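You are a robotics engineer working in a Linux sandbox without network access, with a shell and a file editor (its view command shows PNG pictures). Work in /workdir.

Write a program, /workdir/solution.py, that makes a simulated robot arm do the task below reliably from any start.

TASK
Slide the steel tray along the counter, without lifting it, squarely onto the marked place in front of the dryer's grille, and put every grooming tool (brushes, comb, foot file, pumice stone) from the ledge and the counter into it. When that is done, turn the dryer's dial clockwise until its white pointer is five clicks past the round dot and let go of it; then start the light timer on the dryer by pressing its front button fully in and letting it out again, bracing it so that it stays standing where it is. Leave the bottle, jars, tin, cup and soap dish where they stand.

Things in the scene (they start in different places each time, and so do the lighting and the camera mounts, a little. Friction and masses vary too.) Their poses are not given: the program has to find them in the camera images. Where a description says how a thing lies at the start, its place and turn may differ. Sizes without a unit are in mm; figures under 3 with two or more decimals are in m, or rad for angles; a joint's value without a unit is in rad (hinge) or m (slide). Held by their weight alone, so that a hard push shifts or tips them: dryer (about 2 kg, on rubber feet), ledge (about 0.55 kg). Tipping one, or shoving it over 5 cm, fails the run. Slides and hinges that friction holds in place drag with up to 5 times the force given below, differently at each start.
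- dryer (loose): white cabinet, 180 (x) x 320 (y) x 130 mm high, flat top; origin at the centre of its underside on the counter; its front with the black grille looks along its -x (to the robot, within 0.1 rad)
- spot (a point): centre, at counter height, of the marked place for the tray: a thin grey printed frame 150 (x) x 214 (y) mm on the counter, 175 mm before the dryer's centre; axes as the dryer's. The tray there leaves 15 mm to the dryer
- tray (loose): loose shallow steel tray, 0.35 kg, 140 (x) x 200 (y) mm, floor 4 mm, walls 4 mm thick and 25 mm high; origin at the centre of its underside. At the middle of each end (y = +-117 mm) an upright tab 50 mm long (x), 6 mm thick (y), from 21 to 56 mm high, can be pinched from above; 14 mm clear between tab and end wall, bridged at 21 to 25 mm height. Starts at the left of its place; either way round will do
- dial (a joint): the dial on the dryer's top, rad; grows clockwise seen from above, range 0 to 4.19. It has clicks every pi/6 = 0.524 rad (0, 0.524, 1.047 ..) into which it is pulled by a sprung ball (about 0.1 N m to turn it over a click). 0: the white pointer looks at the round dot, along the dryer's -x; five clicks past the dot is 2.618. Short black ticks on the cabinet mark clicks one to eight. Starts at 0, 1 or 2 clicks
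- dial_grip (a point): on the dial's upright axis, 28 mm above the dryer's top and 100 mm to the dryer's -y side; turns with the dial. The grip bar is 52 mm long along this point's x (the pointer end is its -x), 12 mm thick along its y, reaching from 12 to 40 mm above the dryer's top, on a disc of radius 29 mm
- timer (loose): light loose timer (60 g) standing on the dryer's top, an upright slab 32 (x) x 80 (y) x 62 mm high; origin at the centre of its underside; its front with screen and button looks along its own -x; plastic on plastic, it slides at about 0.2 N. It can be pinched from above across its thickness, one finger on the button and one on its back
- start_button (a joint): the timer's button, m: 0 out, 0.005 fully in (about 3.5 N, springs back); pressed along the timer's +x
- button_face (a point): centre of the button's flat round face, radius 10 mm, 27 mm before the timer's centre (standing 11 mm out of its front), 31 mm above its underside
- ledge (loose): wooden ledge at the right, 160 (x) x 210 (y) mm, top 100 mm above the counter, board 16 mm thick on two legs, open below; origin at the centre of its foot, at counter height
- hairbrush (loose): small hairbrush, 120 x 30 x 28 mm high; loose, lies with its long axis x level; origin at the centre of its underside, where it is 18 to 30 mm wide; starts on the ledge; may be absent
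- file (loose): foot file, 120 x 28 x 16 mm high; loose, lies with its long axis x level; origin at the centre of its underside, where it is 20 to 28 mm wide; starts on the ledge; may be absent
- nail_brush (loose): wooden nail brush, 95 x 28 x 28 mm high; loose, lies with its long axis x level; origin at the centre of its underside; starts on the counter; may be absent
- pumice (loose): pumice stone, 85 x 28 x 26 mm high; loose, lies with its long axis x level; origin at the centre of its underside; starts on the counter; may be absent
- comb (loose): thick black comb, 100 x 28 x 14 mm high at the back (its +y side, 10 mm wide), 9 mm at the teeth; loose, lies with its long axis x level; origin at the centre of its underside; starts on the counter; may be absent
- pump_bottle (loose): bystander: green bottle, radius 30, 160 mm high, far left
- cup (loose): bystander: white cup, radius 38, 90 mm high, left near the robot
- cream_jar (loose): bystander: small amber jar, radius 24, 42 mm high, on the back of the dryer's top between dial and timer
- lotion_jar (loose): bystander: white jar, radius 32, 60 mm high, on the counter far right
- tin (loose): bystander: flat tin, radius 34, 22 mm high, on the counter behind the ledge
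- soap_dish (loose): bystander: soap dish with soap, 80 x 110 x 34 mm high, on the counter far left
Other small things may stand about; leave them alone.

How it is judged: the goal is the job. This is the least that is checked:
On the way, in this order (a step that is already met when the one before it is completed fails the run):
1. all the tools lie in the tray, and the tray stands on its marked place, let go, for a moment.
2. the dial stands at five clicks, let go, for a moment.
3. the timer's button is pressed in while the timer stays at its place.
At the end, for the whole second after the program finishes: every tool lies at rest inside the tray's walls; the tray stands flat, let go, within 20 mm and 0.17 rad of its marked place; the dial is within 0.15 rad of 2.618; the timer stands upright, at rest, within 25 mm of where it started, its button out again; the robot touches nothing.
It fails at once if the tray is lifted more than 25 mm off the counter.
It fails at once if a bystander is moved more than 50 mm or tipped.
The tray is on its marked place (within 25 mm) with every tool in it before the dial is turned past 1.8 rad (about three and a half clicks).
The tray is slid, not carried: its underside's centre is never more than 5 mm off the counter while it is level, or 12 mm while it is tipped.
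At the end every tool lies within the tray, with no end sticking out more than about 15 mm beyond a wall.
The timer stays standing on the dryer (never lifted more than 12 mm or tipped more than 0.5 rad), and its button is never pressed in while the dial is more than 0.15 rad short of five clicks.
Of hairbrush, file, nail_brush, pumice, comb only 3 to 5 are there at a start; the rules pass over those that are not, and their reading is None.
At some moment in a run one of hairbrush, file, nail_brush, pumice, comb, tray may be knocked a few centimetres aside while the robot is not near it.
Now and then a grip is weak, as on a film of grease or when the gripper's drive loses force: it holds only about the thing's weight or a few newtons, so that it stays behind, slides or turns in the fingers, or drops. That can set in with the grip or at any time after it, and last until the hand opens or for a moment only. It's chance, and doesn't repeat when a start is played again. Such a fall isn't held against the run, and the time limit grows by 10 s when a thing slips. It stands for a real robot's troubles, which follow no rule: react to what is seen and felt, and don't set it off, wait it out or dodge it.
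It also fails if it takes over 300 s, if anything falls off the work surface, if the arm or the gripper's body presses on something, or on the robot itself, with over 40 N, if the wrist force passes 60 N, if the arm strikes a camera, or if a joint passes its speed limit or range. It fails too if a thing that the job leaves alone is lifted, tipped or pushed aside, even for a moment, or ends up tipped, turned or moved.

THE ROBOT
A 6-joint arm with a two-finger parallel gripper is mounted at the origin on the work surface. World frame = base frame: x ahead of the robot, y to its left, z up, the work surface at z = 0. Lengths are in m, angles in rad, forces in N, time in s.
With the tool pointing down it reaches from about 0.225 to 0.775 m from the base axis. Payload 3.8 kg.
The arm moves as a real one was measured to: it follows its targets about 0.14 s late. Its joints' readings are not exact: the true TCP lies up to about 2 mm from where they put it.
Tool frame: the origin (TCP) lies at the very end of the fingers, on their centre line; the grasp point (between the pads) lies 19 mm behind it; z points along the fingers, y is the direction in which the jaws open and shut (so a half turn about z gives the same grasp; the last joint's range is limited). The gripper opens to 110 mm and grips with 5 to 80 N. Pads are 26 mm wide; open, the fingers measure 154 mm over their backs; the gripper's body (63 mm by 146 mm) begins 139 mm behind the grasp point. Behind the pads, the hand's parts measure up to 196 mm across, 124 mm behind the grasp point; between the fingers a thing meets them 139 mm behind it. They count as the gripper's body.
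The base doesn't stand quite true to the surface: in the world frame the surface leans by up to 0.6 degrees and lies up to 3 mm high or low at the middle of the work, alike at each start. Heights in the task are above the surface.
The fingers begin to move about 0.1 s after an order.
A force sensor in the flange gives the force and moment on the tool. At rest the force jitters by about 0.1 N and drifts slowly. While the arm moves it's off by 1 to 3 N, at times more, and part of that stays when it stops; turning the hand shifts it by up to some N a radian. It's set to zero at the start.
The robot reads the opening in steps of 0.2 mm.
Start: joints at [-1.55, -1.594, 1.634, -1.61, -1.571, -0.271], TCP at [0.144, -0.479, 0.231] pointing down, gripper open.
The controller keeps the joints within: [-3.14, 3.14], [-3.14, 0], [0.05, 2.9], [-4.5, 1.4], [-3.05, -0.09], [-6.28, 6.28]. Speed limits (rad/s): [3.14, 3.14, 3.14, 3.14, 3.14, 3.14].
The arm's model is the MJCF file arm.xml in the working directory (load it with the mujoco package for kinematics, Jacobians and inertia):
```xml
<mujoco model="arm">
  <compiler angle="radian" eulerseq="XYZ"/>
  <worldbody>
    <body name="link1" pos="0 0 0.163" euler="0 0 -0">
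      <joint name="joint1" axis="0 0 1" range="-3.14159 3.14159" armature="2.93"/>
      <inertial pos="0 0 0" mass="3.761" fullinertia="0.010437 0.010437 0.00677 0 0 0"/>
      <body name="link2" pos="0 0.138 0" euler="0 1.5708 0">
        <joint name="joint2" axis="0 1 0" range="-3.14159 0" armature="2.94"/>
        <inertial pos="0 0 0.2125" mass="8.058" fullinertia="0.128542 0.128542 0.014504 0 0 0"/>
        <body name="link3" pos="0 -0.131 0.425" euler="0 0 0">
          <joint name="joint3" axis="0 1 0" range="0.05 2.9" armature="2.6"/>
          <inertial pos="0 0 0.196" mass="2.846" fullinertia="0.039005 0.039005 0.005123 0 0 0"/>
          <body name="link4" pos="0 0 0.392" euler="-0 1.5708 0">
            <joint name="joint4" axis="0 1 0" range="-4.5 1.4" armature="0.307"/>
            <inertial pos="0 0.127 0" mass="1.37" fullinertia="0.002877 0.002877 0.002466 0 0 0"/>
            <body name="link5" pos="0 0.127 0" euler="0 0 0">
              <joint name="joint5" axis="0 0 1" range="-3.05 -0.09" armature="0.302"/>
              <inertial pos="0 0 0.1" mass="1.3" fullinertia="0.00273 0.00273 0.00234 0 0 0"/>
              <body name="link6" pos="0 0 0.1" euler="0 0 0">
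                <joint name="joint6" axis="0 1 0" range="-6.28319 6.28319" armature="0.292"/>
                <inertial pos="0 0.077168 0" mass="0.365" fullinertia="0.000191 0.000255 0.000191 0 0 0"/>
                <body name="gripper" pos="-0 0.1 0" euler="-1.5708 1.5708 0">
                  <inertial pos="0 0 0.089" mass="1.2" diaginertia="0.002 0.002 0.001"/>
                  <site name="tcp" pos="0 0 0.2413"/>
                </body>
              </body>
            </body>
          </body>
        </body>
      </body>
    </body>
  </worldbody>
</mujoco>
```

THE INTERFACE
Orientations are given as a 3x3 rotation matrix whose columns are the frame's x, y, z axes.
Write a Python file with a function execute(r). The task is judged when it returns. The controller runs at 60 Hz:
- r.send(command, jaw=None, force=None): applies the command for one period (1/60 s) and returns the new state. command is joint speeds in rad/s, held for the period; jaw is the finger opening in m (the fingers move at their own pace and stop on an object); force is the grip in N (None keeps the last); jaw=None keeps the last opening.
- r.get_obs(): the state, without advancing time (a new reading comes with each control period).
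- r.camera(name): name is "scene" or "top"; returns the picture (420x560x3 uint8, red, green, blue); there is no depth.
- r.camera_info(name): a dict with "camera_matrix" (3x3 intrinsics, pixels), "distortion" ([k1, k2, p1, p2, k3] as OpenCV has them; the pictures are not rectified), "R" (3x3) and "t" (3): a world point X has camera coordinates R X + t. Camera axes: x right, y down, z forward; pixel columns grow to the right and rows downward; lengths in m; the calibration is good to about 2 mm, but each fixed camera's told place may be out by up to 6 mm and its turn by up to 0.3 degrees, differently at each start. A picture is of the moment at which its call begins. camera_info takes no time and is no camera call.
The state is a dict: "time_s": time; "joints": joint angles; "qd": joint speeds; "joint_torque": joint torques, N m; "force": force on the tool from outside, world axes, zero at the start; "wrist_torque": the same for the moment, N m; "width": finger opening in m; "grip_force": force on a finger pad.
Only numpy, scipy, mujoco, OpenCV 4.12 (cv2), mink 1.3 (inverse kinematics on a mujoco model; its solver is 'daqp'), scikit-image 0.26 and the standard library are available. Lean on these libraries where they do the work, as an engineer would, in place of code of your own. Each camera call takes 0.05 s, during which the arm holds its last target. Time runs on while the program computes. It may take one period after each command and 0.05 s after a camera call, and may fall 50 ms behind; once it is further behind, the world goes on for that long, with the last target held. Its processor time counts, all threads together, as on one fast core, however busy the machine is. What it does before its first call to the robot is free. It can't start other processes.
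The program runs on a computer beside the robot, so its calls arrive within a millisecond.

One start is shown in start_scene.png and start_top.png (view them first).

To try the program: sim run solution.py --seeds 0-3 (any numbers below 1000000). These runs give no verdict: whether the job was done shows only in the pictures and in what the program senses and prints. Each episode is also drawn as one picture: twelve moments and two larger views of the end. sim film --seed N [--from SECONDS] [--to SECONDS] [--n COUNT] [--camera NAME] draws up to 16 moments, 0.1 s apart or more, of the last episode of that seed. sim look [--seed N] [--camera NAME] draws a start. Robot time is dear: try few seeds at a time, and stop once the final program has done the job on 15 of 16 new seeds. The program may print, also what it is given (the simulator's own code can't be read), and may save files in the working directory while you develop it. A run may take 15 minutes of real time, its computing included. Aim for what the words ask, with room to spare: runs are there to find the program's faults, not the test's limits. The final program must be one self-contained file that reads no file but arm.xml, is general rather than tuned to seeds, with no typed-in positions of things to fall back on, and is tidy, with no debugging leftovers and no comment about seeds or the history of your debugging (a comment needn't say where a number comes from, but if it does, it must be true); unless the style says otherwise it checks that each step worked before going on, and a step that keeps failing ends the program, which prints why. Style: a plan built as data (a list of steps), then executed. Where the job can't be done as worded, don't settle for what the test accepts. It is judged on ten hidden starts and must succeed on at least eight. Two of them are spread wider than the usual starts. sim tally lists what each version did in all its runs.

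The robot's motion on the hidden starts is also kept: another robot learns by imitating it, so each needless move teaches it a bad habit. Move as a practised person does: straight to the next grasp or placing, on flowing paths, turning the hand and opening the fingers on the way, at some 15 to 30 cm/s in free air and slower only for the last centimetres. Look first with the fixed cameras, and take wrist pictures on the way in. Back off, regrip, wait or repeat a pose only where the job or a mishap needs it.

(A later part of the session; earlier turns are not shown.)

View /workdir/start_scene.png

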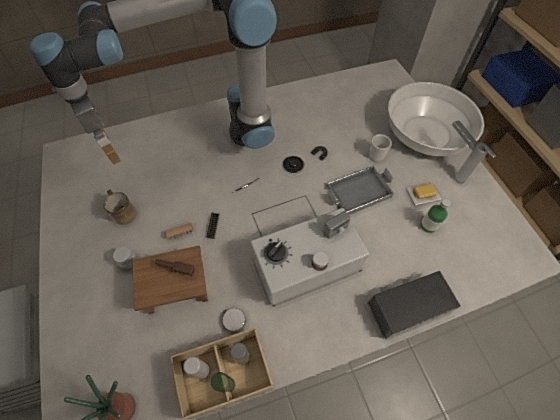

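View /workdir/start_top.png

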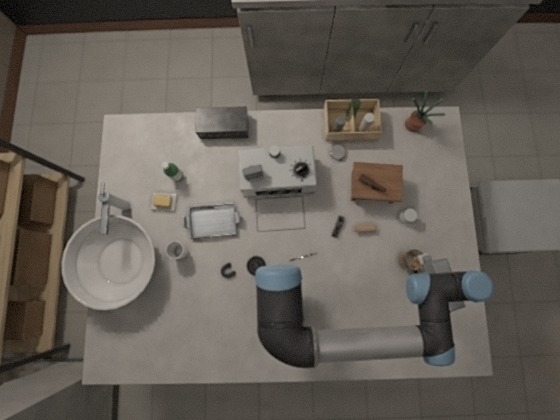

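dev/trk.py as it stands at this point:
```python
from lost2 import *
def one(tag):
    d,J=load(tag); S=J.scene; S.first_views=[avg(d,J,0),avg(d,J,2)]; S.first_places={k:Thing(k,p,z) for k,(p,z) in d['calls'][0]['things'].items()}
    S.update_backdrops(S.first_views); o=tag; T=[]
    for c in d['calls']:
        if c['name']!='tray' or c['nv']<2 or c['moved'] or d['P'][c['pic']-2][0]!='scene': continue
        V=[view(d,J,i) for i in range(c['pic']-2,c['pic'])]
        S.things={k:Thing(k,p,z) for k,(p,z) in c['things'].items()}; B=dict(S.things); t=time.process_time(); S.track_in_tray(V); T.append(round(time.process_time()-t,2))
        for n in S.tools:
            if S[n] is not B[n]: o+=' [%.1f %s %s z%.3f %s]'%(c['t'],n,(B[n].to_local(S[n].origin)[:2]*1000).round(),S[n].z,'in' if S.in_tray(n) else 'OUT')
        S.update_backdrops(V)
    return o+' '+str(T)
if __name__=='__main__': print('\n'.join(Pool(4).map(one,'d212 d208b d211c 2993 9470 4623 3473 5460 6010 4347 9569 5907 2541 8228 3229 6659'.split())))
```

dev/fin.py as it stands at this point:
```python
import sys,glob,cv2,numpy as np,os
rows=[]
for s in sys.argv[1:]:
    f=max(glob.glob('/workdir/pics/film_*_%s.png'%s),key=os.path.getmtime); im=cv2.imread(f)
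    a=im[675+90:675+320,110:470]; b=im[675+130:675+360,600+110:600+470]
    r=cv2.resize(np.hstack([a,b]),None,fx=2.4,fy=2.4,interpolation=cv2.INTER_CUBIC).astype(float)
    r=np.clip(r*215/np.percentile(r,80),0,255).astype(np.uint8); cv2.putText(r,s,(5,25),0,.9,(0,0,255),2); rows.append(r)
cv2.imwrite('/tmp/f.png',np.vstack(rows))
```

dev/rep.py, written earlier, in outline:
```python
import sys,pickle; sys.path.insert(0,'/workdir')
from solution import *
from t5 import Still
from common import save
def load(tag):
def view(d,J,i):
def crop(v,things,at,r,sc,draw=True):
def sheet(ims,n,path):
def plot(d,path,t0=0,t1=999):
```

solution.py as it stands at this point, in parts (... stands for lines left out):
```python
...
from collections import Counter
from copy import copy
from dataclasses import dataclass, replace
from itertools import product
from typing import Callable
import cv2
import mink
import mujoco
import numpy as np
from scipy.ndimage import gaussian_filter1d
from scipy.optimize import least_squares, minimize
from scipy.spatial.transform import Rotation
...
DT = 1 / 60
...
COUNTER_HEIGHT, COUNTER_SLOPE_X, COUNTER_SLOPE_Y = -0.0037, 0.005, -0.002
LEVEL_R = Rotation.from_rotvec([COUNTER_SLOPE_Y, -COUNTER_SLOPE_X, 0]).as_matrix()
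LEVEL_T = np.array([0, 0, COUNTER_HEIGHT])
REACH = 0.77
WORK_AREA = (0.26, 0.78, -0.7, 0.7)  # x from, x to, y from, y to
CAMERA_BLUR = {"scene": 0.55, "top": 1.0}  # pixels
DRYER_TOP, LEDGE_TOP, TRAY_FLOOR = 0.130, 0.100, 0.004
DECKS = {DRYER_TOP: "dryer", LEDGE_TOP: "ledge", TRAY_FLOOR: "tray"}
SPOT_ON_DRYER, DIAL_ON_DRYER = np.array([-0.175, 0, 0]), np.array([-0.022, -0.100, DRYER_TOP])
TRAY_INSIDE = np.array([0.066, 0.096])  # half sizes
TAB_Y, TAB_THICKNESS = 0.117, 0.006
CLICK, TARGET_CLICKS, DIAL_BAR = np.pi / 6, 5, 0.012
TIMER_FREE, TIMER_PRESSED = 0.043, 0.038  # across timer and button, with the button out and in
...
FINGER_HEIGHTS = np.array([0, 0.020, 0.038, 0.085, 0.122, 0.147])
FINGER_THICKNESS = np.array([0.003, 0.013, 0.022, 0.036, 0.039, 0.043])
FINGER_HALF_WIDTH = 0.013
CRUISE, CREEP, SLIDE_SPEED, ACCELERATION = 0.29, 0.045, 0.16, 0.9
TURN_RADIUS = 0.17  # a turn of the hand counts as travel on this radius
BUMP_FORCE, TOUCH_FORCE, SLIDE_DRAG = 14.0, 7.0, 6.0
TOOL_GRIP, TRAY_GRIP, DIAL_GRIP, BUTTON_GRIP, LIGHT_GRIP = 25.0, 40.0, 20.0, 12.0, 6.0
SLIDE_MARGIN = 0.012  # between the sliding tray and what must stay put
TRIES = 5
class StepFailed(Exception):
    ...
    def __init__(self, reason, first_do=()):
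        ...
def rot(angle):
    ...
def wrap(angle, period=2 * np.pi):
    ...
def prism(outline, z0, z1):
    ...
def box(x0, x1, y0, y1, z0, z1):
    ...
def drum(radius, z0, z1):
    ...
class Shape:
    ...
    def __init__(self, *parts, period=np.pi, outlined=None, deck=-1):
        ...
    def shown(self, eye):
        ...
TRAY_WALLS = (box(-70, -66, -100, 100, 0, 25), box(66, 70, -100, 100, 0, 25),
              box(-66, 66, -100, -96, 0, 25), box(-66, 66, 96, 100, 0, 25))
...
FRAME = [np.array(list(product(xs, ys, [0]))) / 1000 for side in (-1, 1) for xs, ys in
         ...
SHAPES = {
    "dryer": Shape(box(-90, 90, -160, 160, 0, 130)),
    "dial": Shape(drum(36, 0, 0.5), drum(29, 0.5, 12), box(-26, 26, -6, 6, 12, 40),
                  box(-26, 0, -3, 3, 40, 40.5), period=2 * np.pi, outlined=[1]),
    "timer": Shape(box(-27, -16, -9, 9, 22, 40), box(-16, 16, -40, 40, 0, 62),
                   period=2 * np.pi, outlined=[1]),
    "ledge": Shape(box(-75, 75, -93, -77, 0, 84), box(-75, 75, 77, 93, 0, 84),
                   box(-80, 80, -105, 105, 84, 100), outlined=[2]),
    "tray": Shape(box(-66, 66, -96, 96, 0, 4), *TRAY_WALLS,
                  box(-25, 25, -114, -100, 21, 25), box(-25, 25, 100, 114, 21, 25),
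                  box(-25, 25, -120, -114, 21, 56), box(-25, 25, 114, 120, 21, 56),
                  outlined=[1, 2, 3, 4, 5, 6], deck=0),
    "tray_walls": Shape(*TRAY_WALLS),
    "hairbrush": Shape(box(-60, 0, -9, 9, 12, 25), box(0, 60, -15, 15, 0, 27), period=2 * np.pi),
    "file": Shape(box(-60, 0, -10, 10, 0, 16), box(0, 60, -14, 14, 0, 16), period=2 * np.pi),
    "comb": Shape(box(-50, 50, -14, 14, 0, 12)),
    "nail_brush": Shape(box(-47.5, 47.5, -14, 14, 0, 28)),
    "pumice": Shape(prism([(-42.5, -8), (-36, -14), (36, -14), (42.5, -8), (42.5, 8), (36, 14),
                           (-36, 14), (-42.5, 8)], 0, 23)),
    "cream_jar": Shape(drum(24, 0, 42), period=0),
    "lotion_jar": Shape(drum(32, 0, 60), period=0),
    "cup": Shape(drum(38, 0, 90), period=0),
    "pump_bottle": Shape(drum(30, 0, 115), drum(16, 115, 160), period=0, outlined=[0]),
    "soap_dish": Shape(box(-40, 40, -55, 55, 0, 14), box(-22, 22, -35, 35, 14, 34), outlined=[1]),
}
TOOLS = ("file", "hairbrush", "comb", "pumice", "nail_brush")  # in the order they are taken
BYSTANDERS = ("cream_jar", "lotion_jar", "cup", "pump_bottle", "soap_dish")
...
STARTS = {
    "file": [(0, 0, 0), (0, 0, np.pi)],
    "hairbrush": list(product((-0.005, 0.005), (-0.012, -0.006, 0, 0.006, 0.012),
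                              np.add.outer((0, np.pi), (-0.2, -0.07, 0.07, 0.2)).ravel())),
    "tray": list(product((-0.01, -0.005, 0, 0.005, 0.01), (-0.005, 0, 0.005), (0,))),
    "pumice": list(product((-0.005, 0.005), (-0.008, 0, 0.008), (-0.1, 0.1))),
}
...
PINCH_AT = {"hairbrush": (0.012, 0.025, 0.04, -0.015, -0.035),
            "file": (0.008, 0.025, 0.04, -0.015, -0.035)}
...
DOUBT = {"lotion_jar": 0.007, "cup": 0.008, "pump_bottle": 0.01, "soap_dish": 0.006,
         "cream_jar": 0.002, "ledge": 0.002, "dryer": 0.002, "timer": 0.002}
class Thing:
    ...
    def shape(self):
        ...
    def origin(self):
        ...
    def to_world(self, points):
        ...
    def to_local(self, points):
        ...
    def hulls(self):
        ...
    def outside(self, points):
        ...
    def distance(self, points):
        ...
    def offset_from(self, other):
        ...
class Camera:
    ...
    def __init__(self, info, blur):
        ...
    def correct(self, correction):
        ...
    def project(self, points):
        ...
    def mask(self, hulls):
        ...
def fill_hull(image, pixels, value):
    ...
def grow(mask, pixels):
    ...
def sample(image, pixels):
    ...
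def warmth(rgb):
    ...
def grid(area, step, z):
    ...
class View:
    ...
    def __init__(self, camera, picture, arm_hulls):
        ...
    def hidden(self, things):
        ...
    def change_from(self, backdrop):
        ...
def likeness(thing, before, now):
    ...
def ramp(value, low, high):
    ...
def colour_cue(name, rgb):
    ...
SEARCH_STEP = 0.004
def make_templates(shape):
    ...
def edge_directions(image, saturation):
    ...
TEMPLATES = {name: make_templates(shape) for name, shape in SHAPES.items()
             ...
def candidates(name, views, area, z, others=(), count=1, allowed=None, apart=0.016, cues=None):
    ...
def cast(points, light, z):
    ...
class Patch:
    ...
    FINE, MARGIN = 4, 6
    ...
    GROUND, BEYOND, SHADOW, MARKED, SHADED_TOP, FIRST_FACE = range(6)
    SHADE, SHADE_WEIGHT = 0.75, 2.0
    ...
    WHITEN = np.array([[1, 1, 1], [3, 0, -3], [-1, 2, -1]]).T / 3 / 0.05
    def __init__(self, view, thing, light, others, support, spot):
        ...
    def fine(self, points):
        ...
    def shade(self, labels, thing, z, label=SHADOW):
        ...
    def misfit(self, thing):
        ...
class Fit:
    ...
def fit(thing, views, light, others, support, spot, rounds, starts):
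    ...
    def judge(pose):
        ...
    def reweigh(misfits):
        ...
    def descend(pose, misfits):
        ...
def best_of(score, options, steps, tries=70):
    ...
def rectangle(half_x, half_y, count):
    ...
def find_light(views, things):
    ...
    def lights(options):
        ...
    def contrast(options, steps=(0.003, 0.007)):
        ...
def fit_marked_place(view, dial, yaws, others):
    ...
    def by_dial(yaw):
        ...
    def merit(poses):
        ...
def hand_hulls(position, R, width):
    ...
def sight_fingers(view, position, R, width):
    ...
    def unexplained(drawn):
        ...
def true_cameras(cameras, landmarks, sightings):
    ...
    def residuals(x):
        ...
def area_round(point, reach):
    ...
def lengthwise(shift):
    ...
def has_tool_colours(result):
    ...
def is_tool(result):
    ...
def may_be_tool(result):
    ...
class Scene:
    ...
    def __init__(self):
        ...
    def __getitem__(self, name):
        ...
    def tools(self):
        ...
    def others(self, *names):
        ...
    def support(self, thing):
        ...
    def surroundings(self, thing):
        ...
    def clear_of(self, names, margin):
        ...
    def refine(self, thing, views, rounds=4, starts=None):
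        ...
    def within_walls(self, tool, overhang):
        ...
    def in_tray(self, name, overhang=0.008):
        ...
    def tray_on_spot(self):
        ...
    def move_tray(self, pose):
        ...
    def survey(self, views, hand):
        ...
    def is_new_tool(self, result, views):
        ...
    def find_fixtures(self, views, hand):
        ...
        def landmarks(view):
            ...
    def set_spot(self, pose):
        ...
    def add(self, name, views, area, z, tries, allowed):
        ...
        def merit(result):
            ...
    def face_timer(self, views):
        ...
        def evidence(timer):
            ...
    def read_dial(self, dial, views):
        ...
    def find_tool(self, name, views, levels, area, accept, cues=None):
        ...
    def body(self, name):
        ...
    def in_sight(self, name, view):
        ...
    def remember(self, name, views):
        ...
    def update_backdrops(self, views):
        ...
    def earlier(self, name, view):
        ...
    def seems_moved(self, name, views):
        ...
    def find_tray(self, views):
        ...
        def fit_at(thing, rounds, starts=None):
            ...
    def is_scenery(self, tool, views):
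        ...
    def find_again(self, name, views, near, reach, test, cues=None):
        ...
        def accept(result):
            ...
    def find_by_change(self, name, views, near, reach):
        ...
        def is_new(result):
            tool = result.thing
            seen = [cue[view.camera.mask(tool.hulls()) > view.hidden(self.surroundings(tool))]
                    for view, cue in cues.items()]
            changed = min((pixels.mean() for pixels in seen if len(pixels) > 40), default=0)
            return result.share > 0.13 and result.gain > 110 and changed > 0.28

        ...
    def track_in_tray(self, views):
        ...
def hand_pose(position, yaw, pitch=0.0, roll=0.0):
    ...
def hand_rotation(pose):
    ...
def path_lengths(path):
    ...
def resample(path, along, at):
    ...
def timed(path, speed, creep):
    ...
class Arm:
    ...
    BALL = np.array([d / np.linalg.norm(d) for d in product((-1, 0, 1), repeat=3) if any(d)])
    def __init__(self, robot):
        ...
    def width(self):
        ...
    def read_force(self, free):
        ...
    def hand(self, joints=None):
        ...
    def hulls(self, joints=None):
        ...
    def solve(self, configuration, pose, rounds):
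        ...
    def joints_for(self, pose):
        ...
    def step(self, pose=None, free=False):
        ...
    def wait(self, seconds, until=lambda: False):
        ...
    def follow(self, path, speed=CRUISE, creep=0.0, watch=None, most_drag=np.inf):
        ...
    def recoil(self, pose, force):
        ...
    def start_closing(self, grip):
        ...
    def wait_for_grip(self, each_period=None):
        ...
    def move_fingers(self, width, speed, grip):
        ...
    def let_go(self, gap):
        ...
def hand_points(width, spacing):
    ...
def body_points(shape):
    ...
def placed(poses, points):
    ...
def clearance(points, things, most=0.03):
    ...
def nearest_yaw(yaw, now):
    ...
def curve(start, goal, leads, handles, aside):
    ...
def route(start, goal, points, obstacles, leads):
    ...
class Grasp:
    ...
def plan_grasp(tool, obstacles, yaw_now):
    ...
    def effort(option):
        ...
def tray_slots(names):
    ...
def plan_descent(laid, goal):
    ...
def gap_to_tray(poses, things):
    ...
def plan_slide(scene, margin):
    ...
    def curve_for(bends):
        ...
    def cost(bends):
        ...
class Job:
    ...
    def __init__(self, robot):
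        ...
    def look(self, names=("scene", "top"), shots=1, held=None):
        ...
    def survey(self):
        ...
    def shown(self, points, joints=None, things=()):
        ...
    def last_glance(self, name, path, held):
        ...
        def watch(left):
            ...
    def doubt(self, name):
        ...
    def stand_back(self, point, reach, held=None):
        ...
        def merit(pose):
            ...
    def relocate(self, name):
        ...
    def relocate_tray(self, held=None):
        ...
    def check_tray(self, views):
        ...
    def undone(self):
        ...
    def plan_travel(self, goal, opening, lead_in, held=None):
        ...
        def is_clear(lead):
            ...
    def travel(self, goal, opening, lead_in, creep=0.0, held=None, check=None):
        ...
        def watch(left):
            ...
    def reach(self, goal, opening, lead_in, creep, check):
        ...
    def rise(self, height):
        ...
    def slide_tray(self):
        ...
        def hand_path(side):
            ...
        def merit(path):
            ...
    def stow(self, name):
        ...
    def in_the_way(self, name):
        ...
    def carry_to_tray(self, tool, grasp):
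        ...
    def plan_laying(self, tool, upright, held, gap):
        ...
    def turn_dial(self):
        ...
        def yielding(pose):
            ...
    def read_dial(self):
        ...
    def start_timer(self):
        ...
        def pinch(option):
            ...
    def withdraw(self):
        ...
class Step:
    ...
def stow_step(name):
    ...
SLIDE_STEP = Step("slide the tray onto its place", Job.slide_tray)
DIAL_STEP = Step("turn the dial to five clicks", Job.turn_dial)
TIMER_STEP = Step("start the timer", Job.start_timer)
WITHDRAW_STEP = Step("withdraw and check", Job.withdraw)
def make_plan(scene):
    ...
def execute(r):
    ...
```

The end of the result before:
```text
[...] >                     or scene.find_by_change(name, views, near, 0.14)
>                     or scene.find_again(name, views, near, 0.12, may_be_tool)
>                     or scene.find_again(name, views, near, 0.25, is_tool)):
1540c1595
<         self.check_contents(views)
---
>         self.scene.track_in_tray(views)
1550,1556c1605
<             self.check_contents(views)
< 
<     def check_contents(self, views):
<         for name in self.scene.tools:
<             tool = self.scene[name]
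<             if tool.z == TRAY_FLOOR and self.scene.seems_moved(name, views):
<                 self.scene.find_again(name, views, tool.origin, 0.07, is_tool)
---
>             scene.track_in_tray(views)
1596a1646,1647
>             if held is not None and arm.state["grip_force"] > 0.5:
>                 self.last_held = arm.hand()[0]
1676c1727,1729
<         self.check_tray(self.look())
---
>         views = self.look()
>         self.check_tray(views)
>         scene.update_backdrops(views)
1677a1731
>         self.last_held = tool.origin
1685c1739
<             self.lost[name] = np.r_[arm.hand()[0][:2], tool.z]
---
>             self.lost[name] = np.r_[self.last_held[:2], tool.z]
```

```bash
cd /workdir && export OPENBLAS_NUM_THREADS=1 OMP_NUM_THREADS=1 PYTHONUNBUFFERED=1 && sed -i 's/result.share > 0.13 and result.gain > 110/result.share > 0.13 and result.gain > 90/' solution.py && python dev/lost4.py | grep -E 'BAD|NONE NONE'; python dev/trk.py | sed 's/ \[0.0,.*//' | grep OUT; cp solution.py dev/sol_c.py; sim run solution.py --seeds 220-223 2>&1 | tail -70; python dev/fin.py 220 221 222 223
```

View /tmp/f.png

```text
d211  hair 2,0.01 2,0.01 | pumi BAD30,0.03 BAD33,0.18 | nail NONE 1,0.01
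4347  file NONE 3,0.01 | hair NONE BAD62,0.02 | comb 2,0.00 2,0.00 | pumi NONE 4,0.04 | nail NONE 3,0.05
9569  file NONE 1,0.00 | hair NONE 3,0.02 | comb 3,0.01 3,0.01 | pumi NONE BAD63,0.01 | nail 3,0.01 3,0.01
5907  hair 5,0.04 5,0.02 | pumi NONE BAD22,0.09 | nail 3,0.01 3,0.01
d212 [30.5 file [-23.   0.] z0.004 OUT] [35.6 file [-25.   0.] z0.004 OUT] [41.6 file [-25.   0.] z0.004 OUT] [46.6 file [-24.  -1.] z0.004 OUT] [46.6 comb [2. 8.] z0.004 in] [54.8 file [-24.  -0.] z0.004 OUT] [54.8 comb [-3. -6.] z0.004 in]
seed 220: ran (55.23 s, 4.29 s of it while the program computed)
  peaks (forces smoothed over 0.04 s; joint_speed as a share of its limit): {'wrist_N': 10.26, 'joint_speed': 0.52}
  printed:
      8.5 s  done: slide the tray onto its place
     14.4 s  done: put the file in the tray
     20.0 s  done: put the hairbrush in the tray
     21.9 s  could not put the comb in the tray: the comb seems to have moved
     23.9 s  could not put the comb in the tray: the tool slipped out of the fingers
     31.7 s  done: put the comb in the tray
     37.4 s  done: put the pumice in the tray
     42.9 s  done: put the nail_brush in the tray
     48.3 s  done: turn the dial to five clicks
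     51.5 s  done: start the timer
     53.3 s  done: withdraw and check
seed 221: ran (38.48 s, 3.08 s of it while the program computed)
  peaks (forces smoothed over 0.04 s; joint_speed as a share of its limit): {'wrist_N': 11.37, 'joint_speed': 0.41}
  printed:
      8.9 s  done: slide the tray onto its place
     14.5 s  done: put the file in the tray
     20.8 s  done: put the hairbrush in the tray
     26.8 s  done: put the nail_brush in the tray
     31.5 s  done: turn the dial to five clicks
     35.0 s  done: start the timer
     37.0 s  done: withdraw and check
seed 222: ran (50.23 s, 3.29 s of it while the program computed)
  peaks (forces smoothed over 0.04 s; joint_speed as a share of its limit): {'wrist_N': 5.29, 'joint_speed': 0.41}
  printed:
      8.5 s  done: slide the tray onto its place
     14.1 s  done: put the file in the tray
     19.3 s  done: put the hairbrush in the tray
     21.9 s  could not put the comb in the tray: the tool slipped out of the fingers
     25.7 s  done: put the comb in the tray
     30.6 s  done: put the pumice in the tray
     34.2 s  could not put the nail_brush in the tray: the tool slipped out of the fingers
     38.8 s  done: put the nail_brush in the tray
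     43.8 s  done: turn the dial to five clicks
     47.1 s  done: start the timer
     48.7 s  done: withdraw and check
seed 223: ran (37.13 s, 3.11 s of it while the program computed)
  peaks (forces smoothed over 0.04 s; joint_speed as a share of its limit): {'wrist_N': 10.26, 'joint_speed': 0.43}
  printed:
      8.8 s  done: slide the tray onto its place
     14.6 s  done: put the file in the tray
     19.6 s  done: put the comb in the tray
     26.4 s  done: put the nail_brush in the tray
     31.1 s  done: turn the dial to five clicks
     34.0 s  done: start the timer
     35.7 s  done: withdraw and check
seed 220 drawn, picture: /workdir/pics/film_204_220.png
seed 221 drawn, picture: /workdir/pics/film_204_221.png
seed 222 drawn, picture: /workdir/pics/film_204_222.png
seed 223 drawn, picture: /workdir/pics/film_204_223.png
4 run
```

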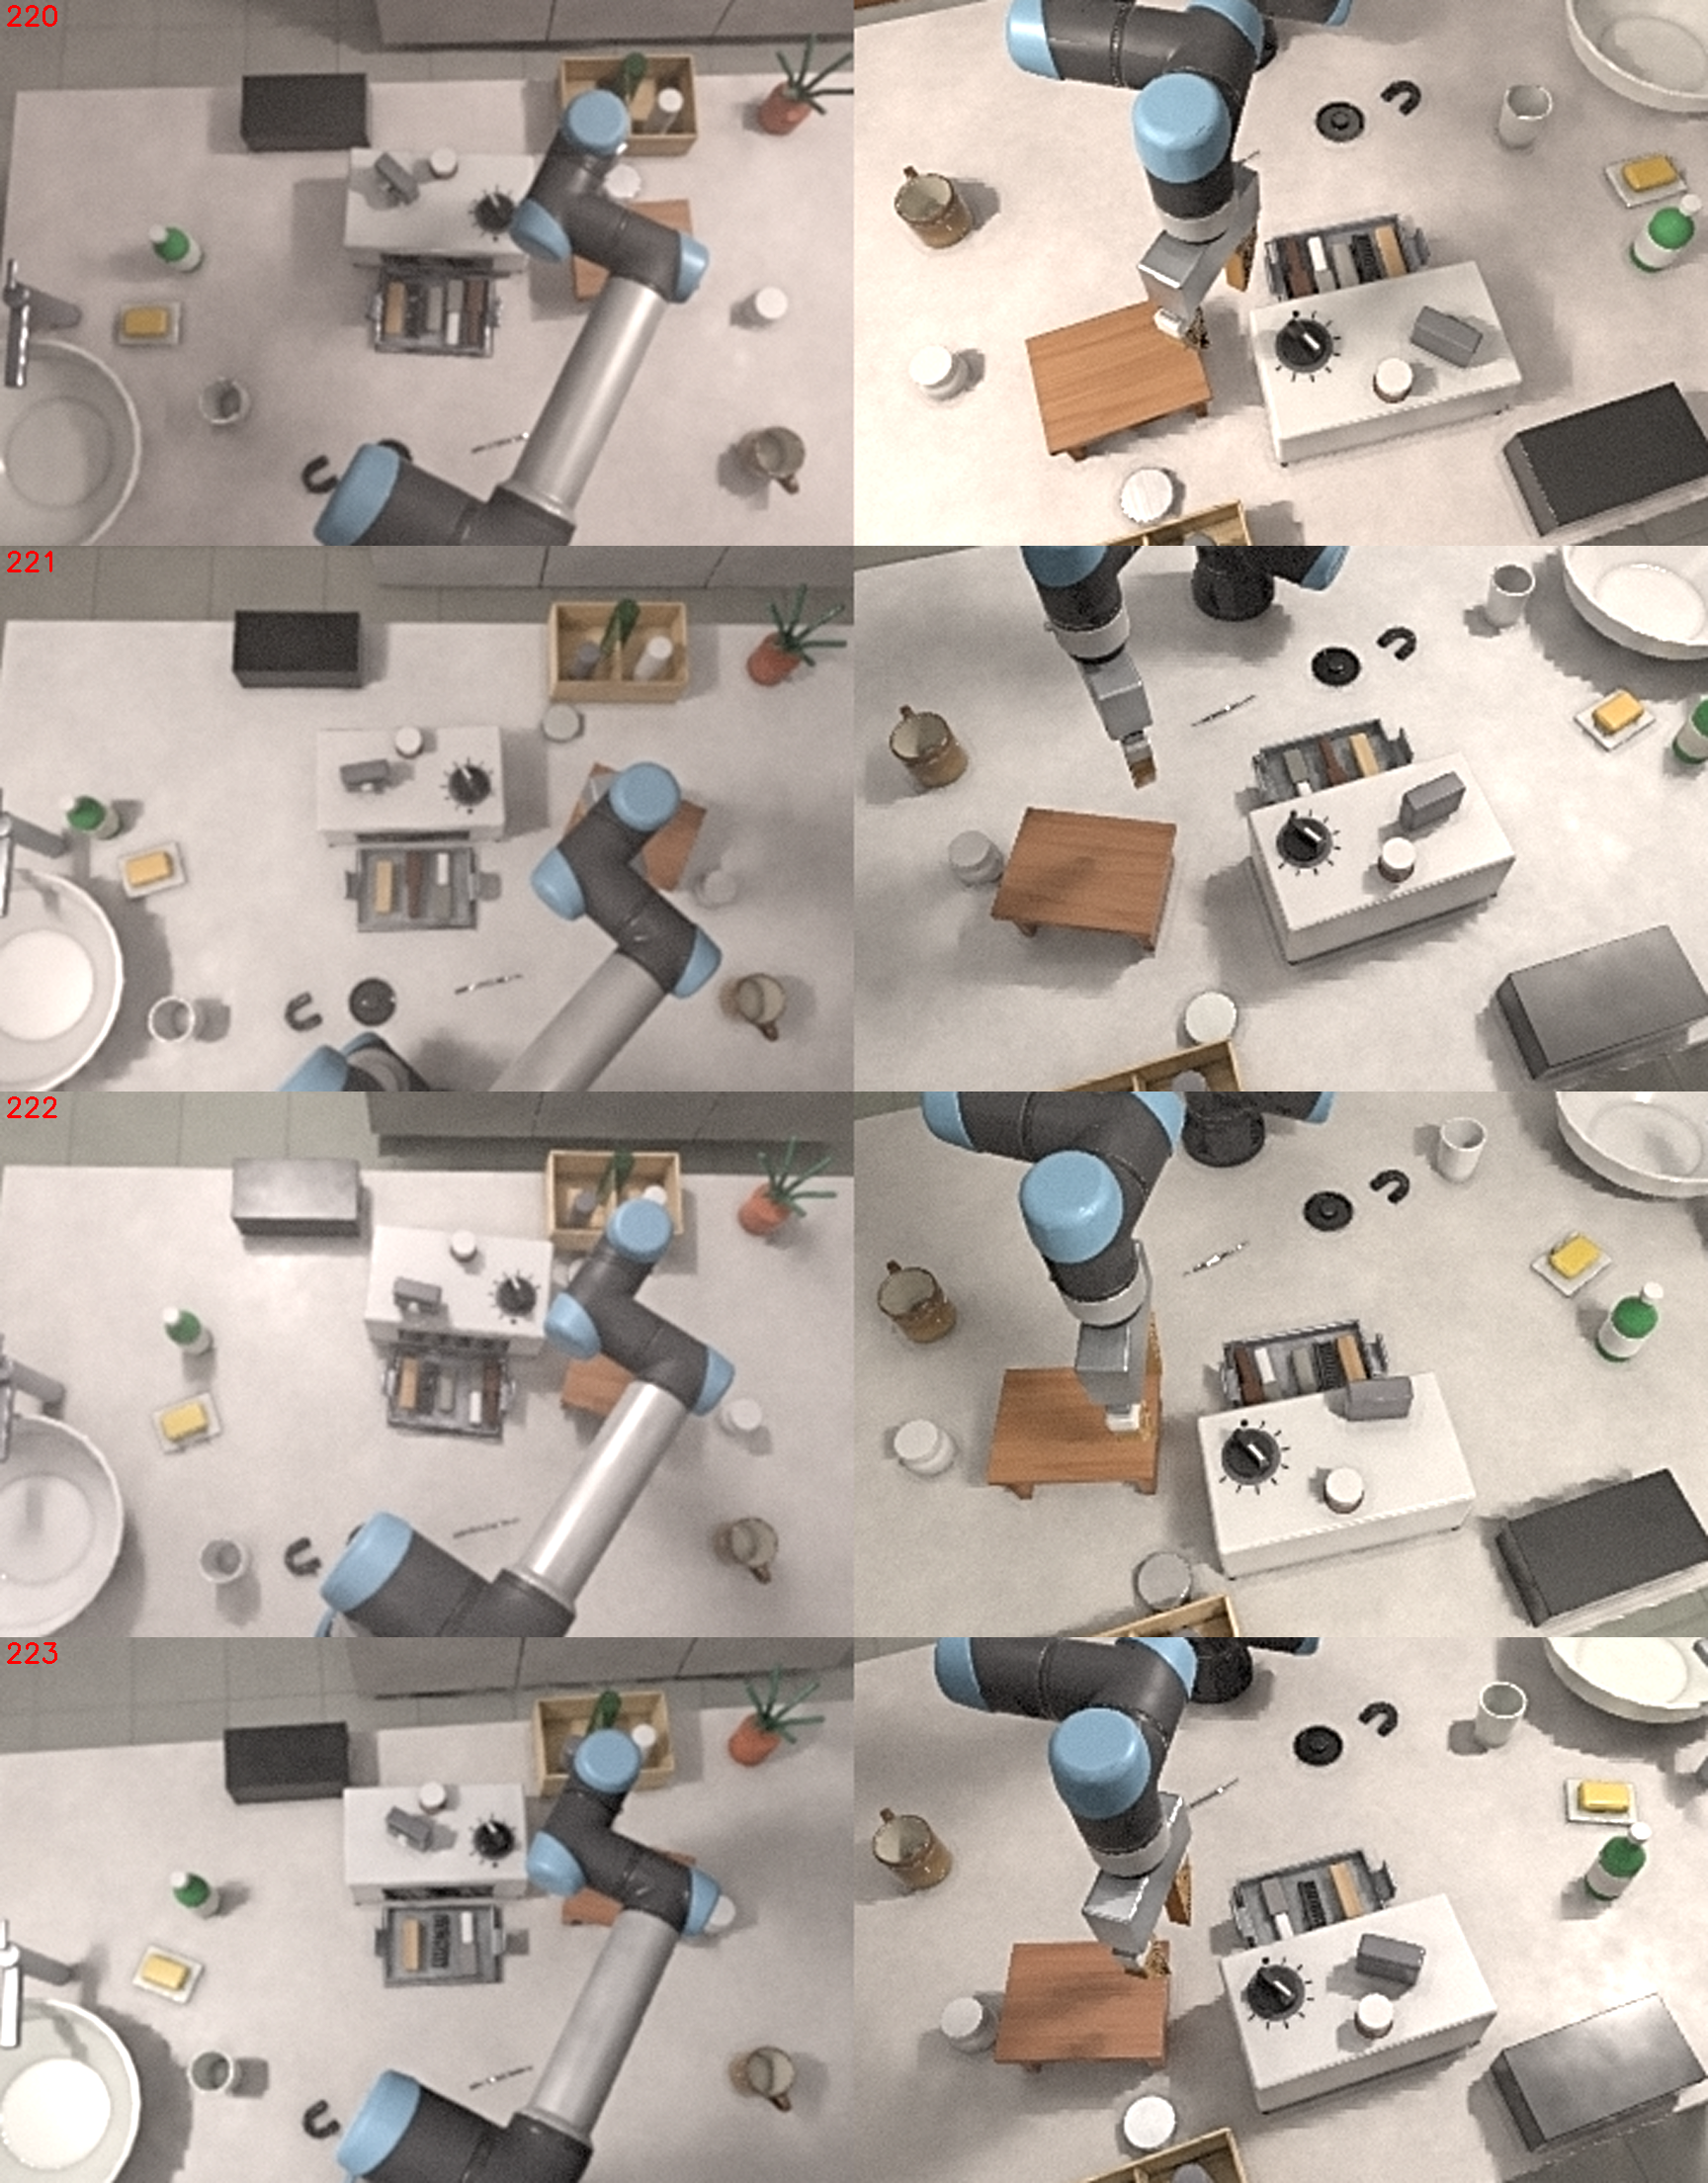

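```bash
cd /workdir && export OPENBLAS_NUM_THREADS=1 OMP_NUM_THREADS=1 && cat > dev/cb.py <<'E'
from rep import *
for tag in '5740 6010 4347 9569 5907 2541 8228 3229 6659 4623 3473 5460 d208b d212'.split():
    d,J=load(tag); L=d['L']; g=np.array([l[0]['grip_force'] for l in L]); w=np.array([l[0]['width'] for l in L])*1000; t=np.array([l[0]['time_s'] for l in L]); i=0
    while i<len(L)-60:
        if g[i]>18 and L[i][3]==25 and w[i]>10:
            J.arm.state=L[i][0]; p=J.arm.hand()[0]; c=[c for c in d['calls'] if c['t']<=t[i]+.1][-1]
            n=min((k for k in TOOLS if k in c['things']),key=lambda k:np.linalg.norm(c['things'][k][0][:2]-p[:2]))
            j=i
            while j<len(L)-1 and g[j]>.5 and L[j][2]==0: j+=1
            slip=L[j][2]==0
            if n=='comb' or slip:
                J.arm.state=L[j][0]; q=J.arm.hand()[0]
                print(tag,'%.1f'%t[i],n,'SLIP' if slip else '    ','z %.1f'%(p[2]*1000),'tilt',L[i][1][4:].round(2),'dz %.1f dt %.2f'%((q-p)[2]*1000,t[j]-t[i]),'w',w[i:i+30:3].round(1),'g',g[i:i+30:5].round(0),'Fz %.1f'%(L[i+3][0]['force'][2]-L[i-15][0]['force'][2]))
            i=j+30
        i+=1
E
python dev/cb.py
```

```text
5740 22.3 comb      z 3.1 tilt [0. 0.] dz 6.2 dt 2.65 w [25.8 25.8 25.8 25.8 25.8 25.8 25.8 25.8 25.8 25.8] g [25. 25. 25. 25. 25. 25.] Fz 3.5
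6010 17.2 comb SLIP z 3.2 tilt [0. 0.] dz 6.9 dt 0.32 w [25.6 25.6 25.6 25.6 25.1 27.3 26.8 11.9  4.3  1.5] g [27. 25. 25.  2.  0.  0.] Fz 4.3
6010 19.1 comb      z 3.2 tilt [0. 0.] dz 6.1 dt 2.15 w [24.7 24.1 24.1 24.1 24.1 24.1 24.1 24.1 24.1 24.1] g [28. 25. 25. 25. 25. 25.] Fz 3.0
4347 22.1 comb SLIP z 3.2 tilt [0. 0.] dz 6.9 dt 0.32 w [25.6 25.6 25.6 25.6 25.6 27.3 26.6 11.1  3.8  1.3] g [27. 25. 25.  2.  0.  0.] Fz 1.7
4347 27.5 comb      z 3.1 tilt [0. 0.] dz 6.2 dt 3.33 w [24.7 24.3 24.1 24.1 24.1 24.1 24.1 24.1 24.1 24.1] g [28. 25. 25. 25. 25. 25.] Fz 2.3
9569 27.3 comb      z 3.1 tilt [0. 0.] dz 6.2 dt 3.13 w [25.6 25.6 25.6 25.6 25.6 25.6 25.6 25.6 25.6 25.6] g [27. 25. 25. 25. 25. 25.] Fz 2.5
2541 16.7 comb      z 3.2 tilt [0. 0.] dz 6.8 dt 2.28 w [25.6 25.6 25.6 25.6 25.6 25.6 25.6 25.6 25.6 25.6] g [27. 25. 25. 25. 25. 25.] Fz 2.5
8228 21.7 comb      z 3.2 tilt [0. 0.] dz 6.9 dt 2.50 w [25.6 25.6 25.6 25.6 25.6 25.6 25.6 25.6 25.6 25.6] g [27. 25. 25. 25. 25. 25.] Fz 2.7
3229 22.4 comb SLIP z 3.2 tilt [0. 0.] dz 7.0 dt 0.33 w [24.7 24.1 24.1 24.1 24.1 25.3 25.6 11.3  4.   1.3] g [28. 25. 25. 10.  0.  0.] Fz 3.1
3229 27.2 comb      z 3.2 tilt [0. 0.] dz 6.9 dt 2.80 w [24.7 24.1 24.1 24.1 24.1 24.1 24.1 24.1 24.1 24.1] g [28. 25. 25. 25. 25. 25.] Fz 2.7
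6659 16.0 comb      z 3.1 tilt [0. 0.] dz 6.8 dt 3.48 w [25.6 25.6 25.6 25.6 25.6 25.6 25.6 25.6 25.6 25.6] g [27. 25. 25. 25. 25. 25.] Fz 2.2
4623 23.5 comb      z 3.2 tilt [0. 0.] dz 6.8 dt 3.13 w [24.7 24.3 24.3 24.3 24.1 24.1 24.1 24.1 24.1 24.1] g [28. 25. 25. 25. 25. 25.] Fz 2.1
5460 25.5 comb      z 3.1 tilt [0. 0.] dz 6.8 dt 2.97 w [24.7 24.1 24.1 24.1 24.1 24.1 24.1 24.1 24.1 24.1] g [28. 25. 25. 25. 25. 25.] Fz 2.0
d208b 30.3 comb      z 3.1 tilt [0. 0.] dz 67.7 dt 0.72 w [25.6 25.6 25.6 25.6 25.6 25.6 25.6 25.6 25.6 25.6] g [26. 25. 25. 25. 25. 25.] Fz 2.0
d208b 33.3 comb      z 3.1 tilt [0. 0.] dz 6.9 dt 2.10 w [25.6 25.6 25.6 25.6 25.6 25.6 25.6 25.6 25.6 25.6] g [27. 25. 25. 25. 25. 25.] Fz 2.5
d212 25.0 comb      z 3.1 tilt [0. 0.] dz 76.3 dt 1.15 w [24.7 24.1 24.1 24.1 24.1 24.1 24.1 24.1 24.1 24.1] g [28. 25. 25. 25. 25. 25.] Fz 2.3
d212 30.6 comb      z 5.5 tilt [0.24 0.  ] dz 6.6 dt 2.25 w [24.1 22.8 22.8 22.8 22.8 22.4 22.2 22.2 22.2 22.2] g [27. 25. 25. 25. 25. 25.] Fz 5.0
```

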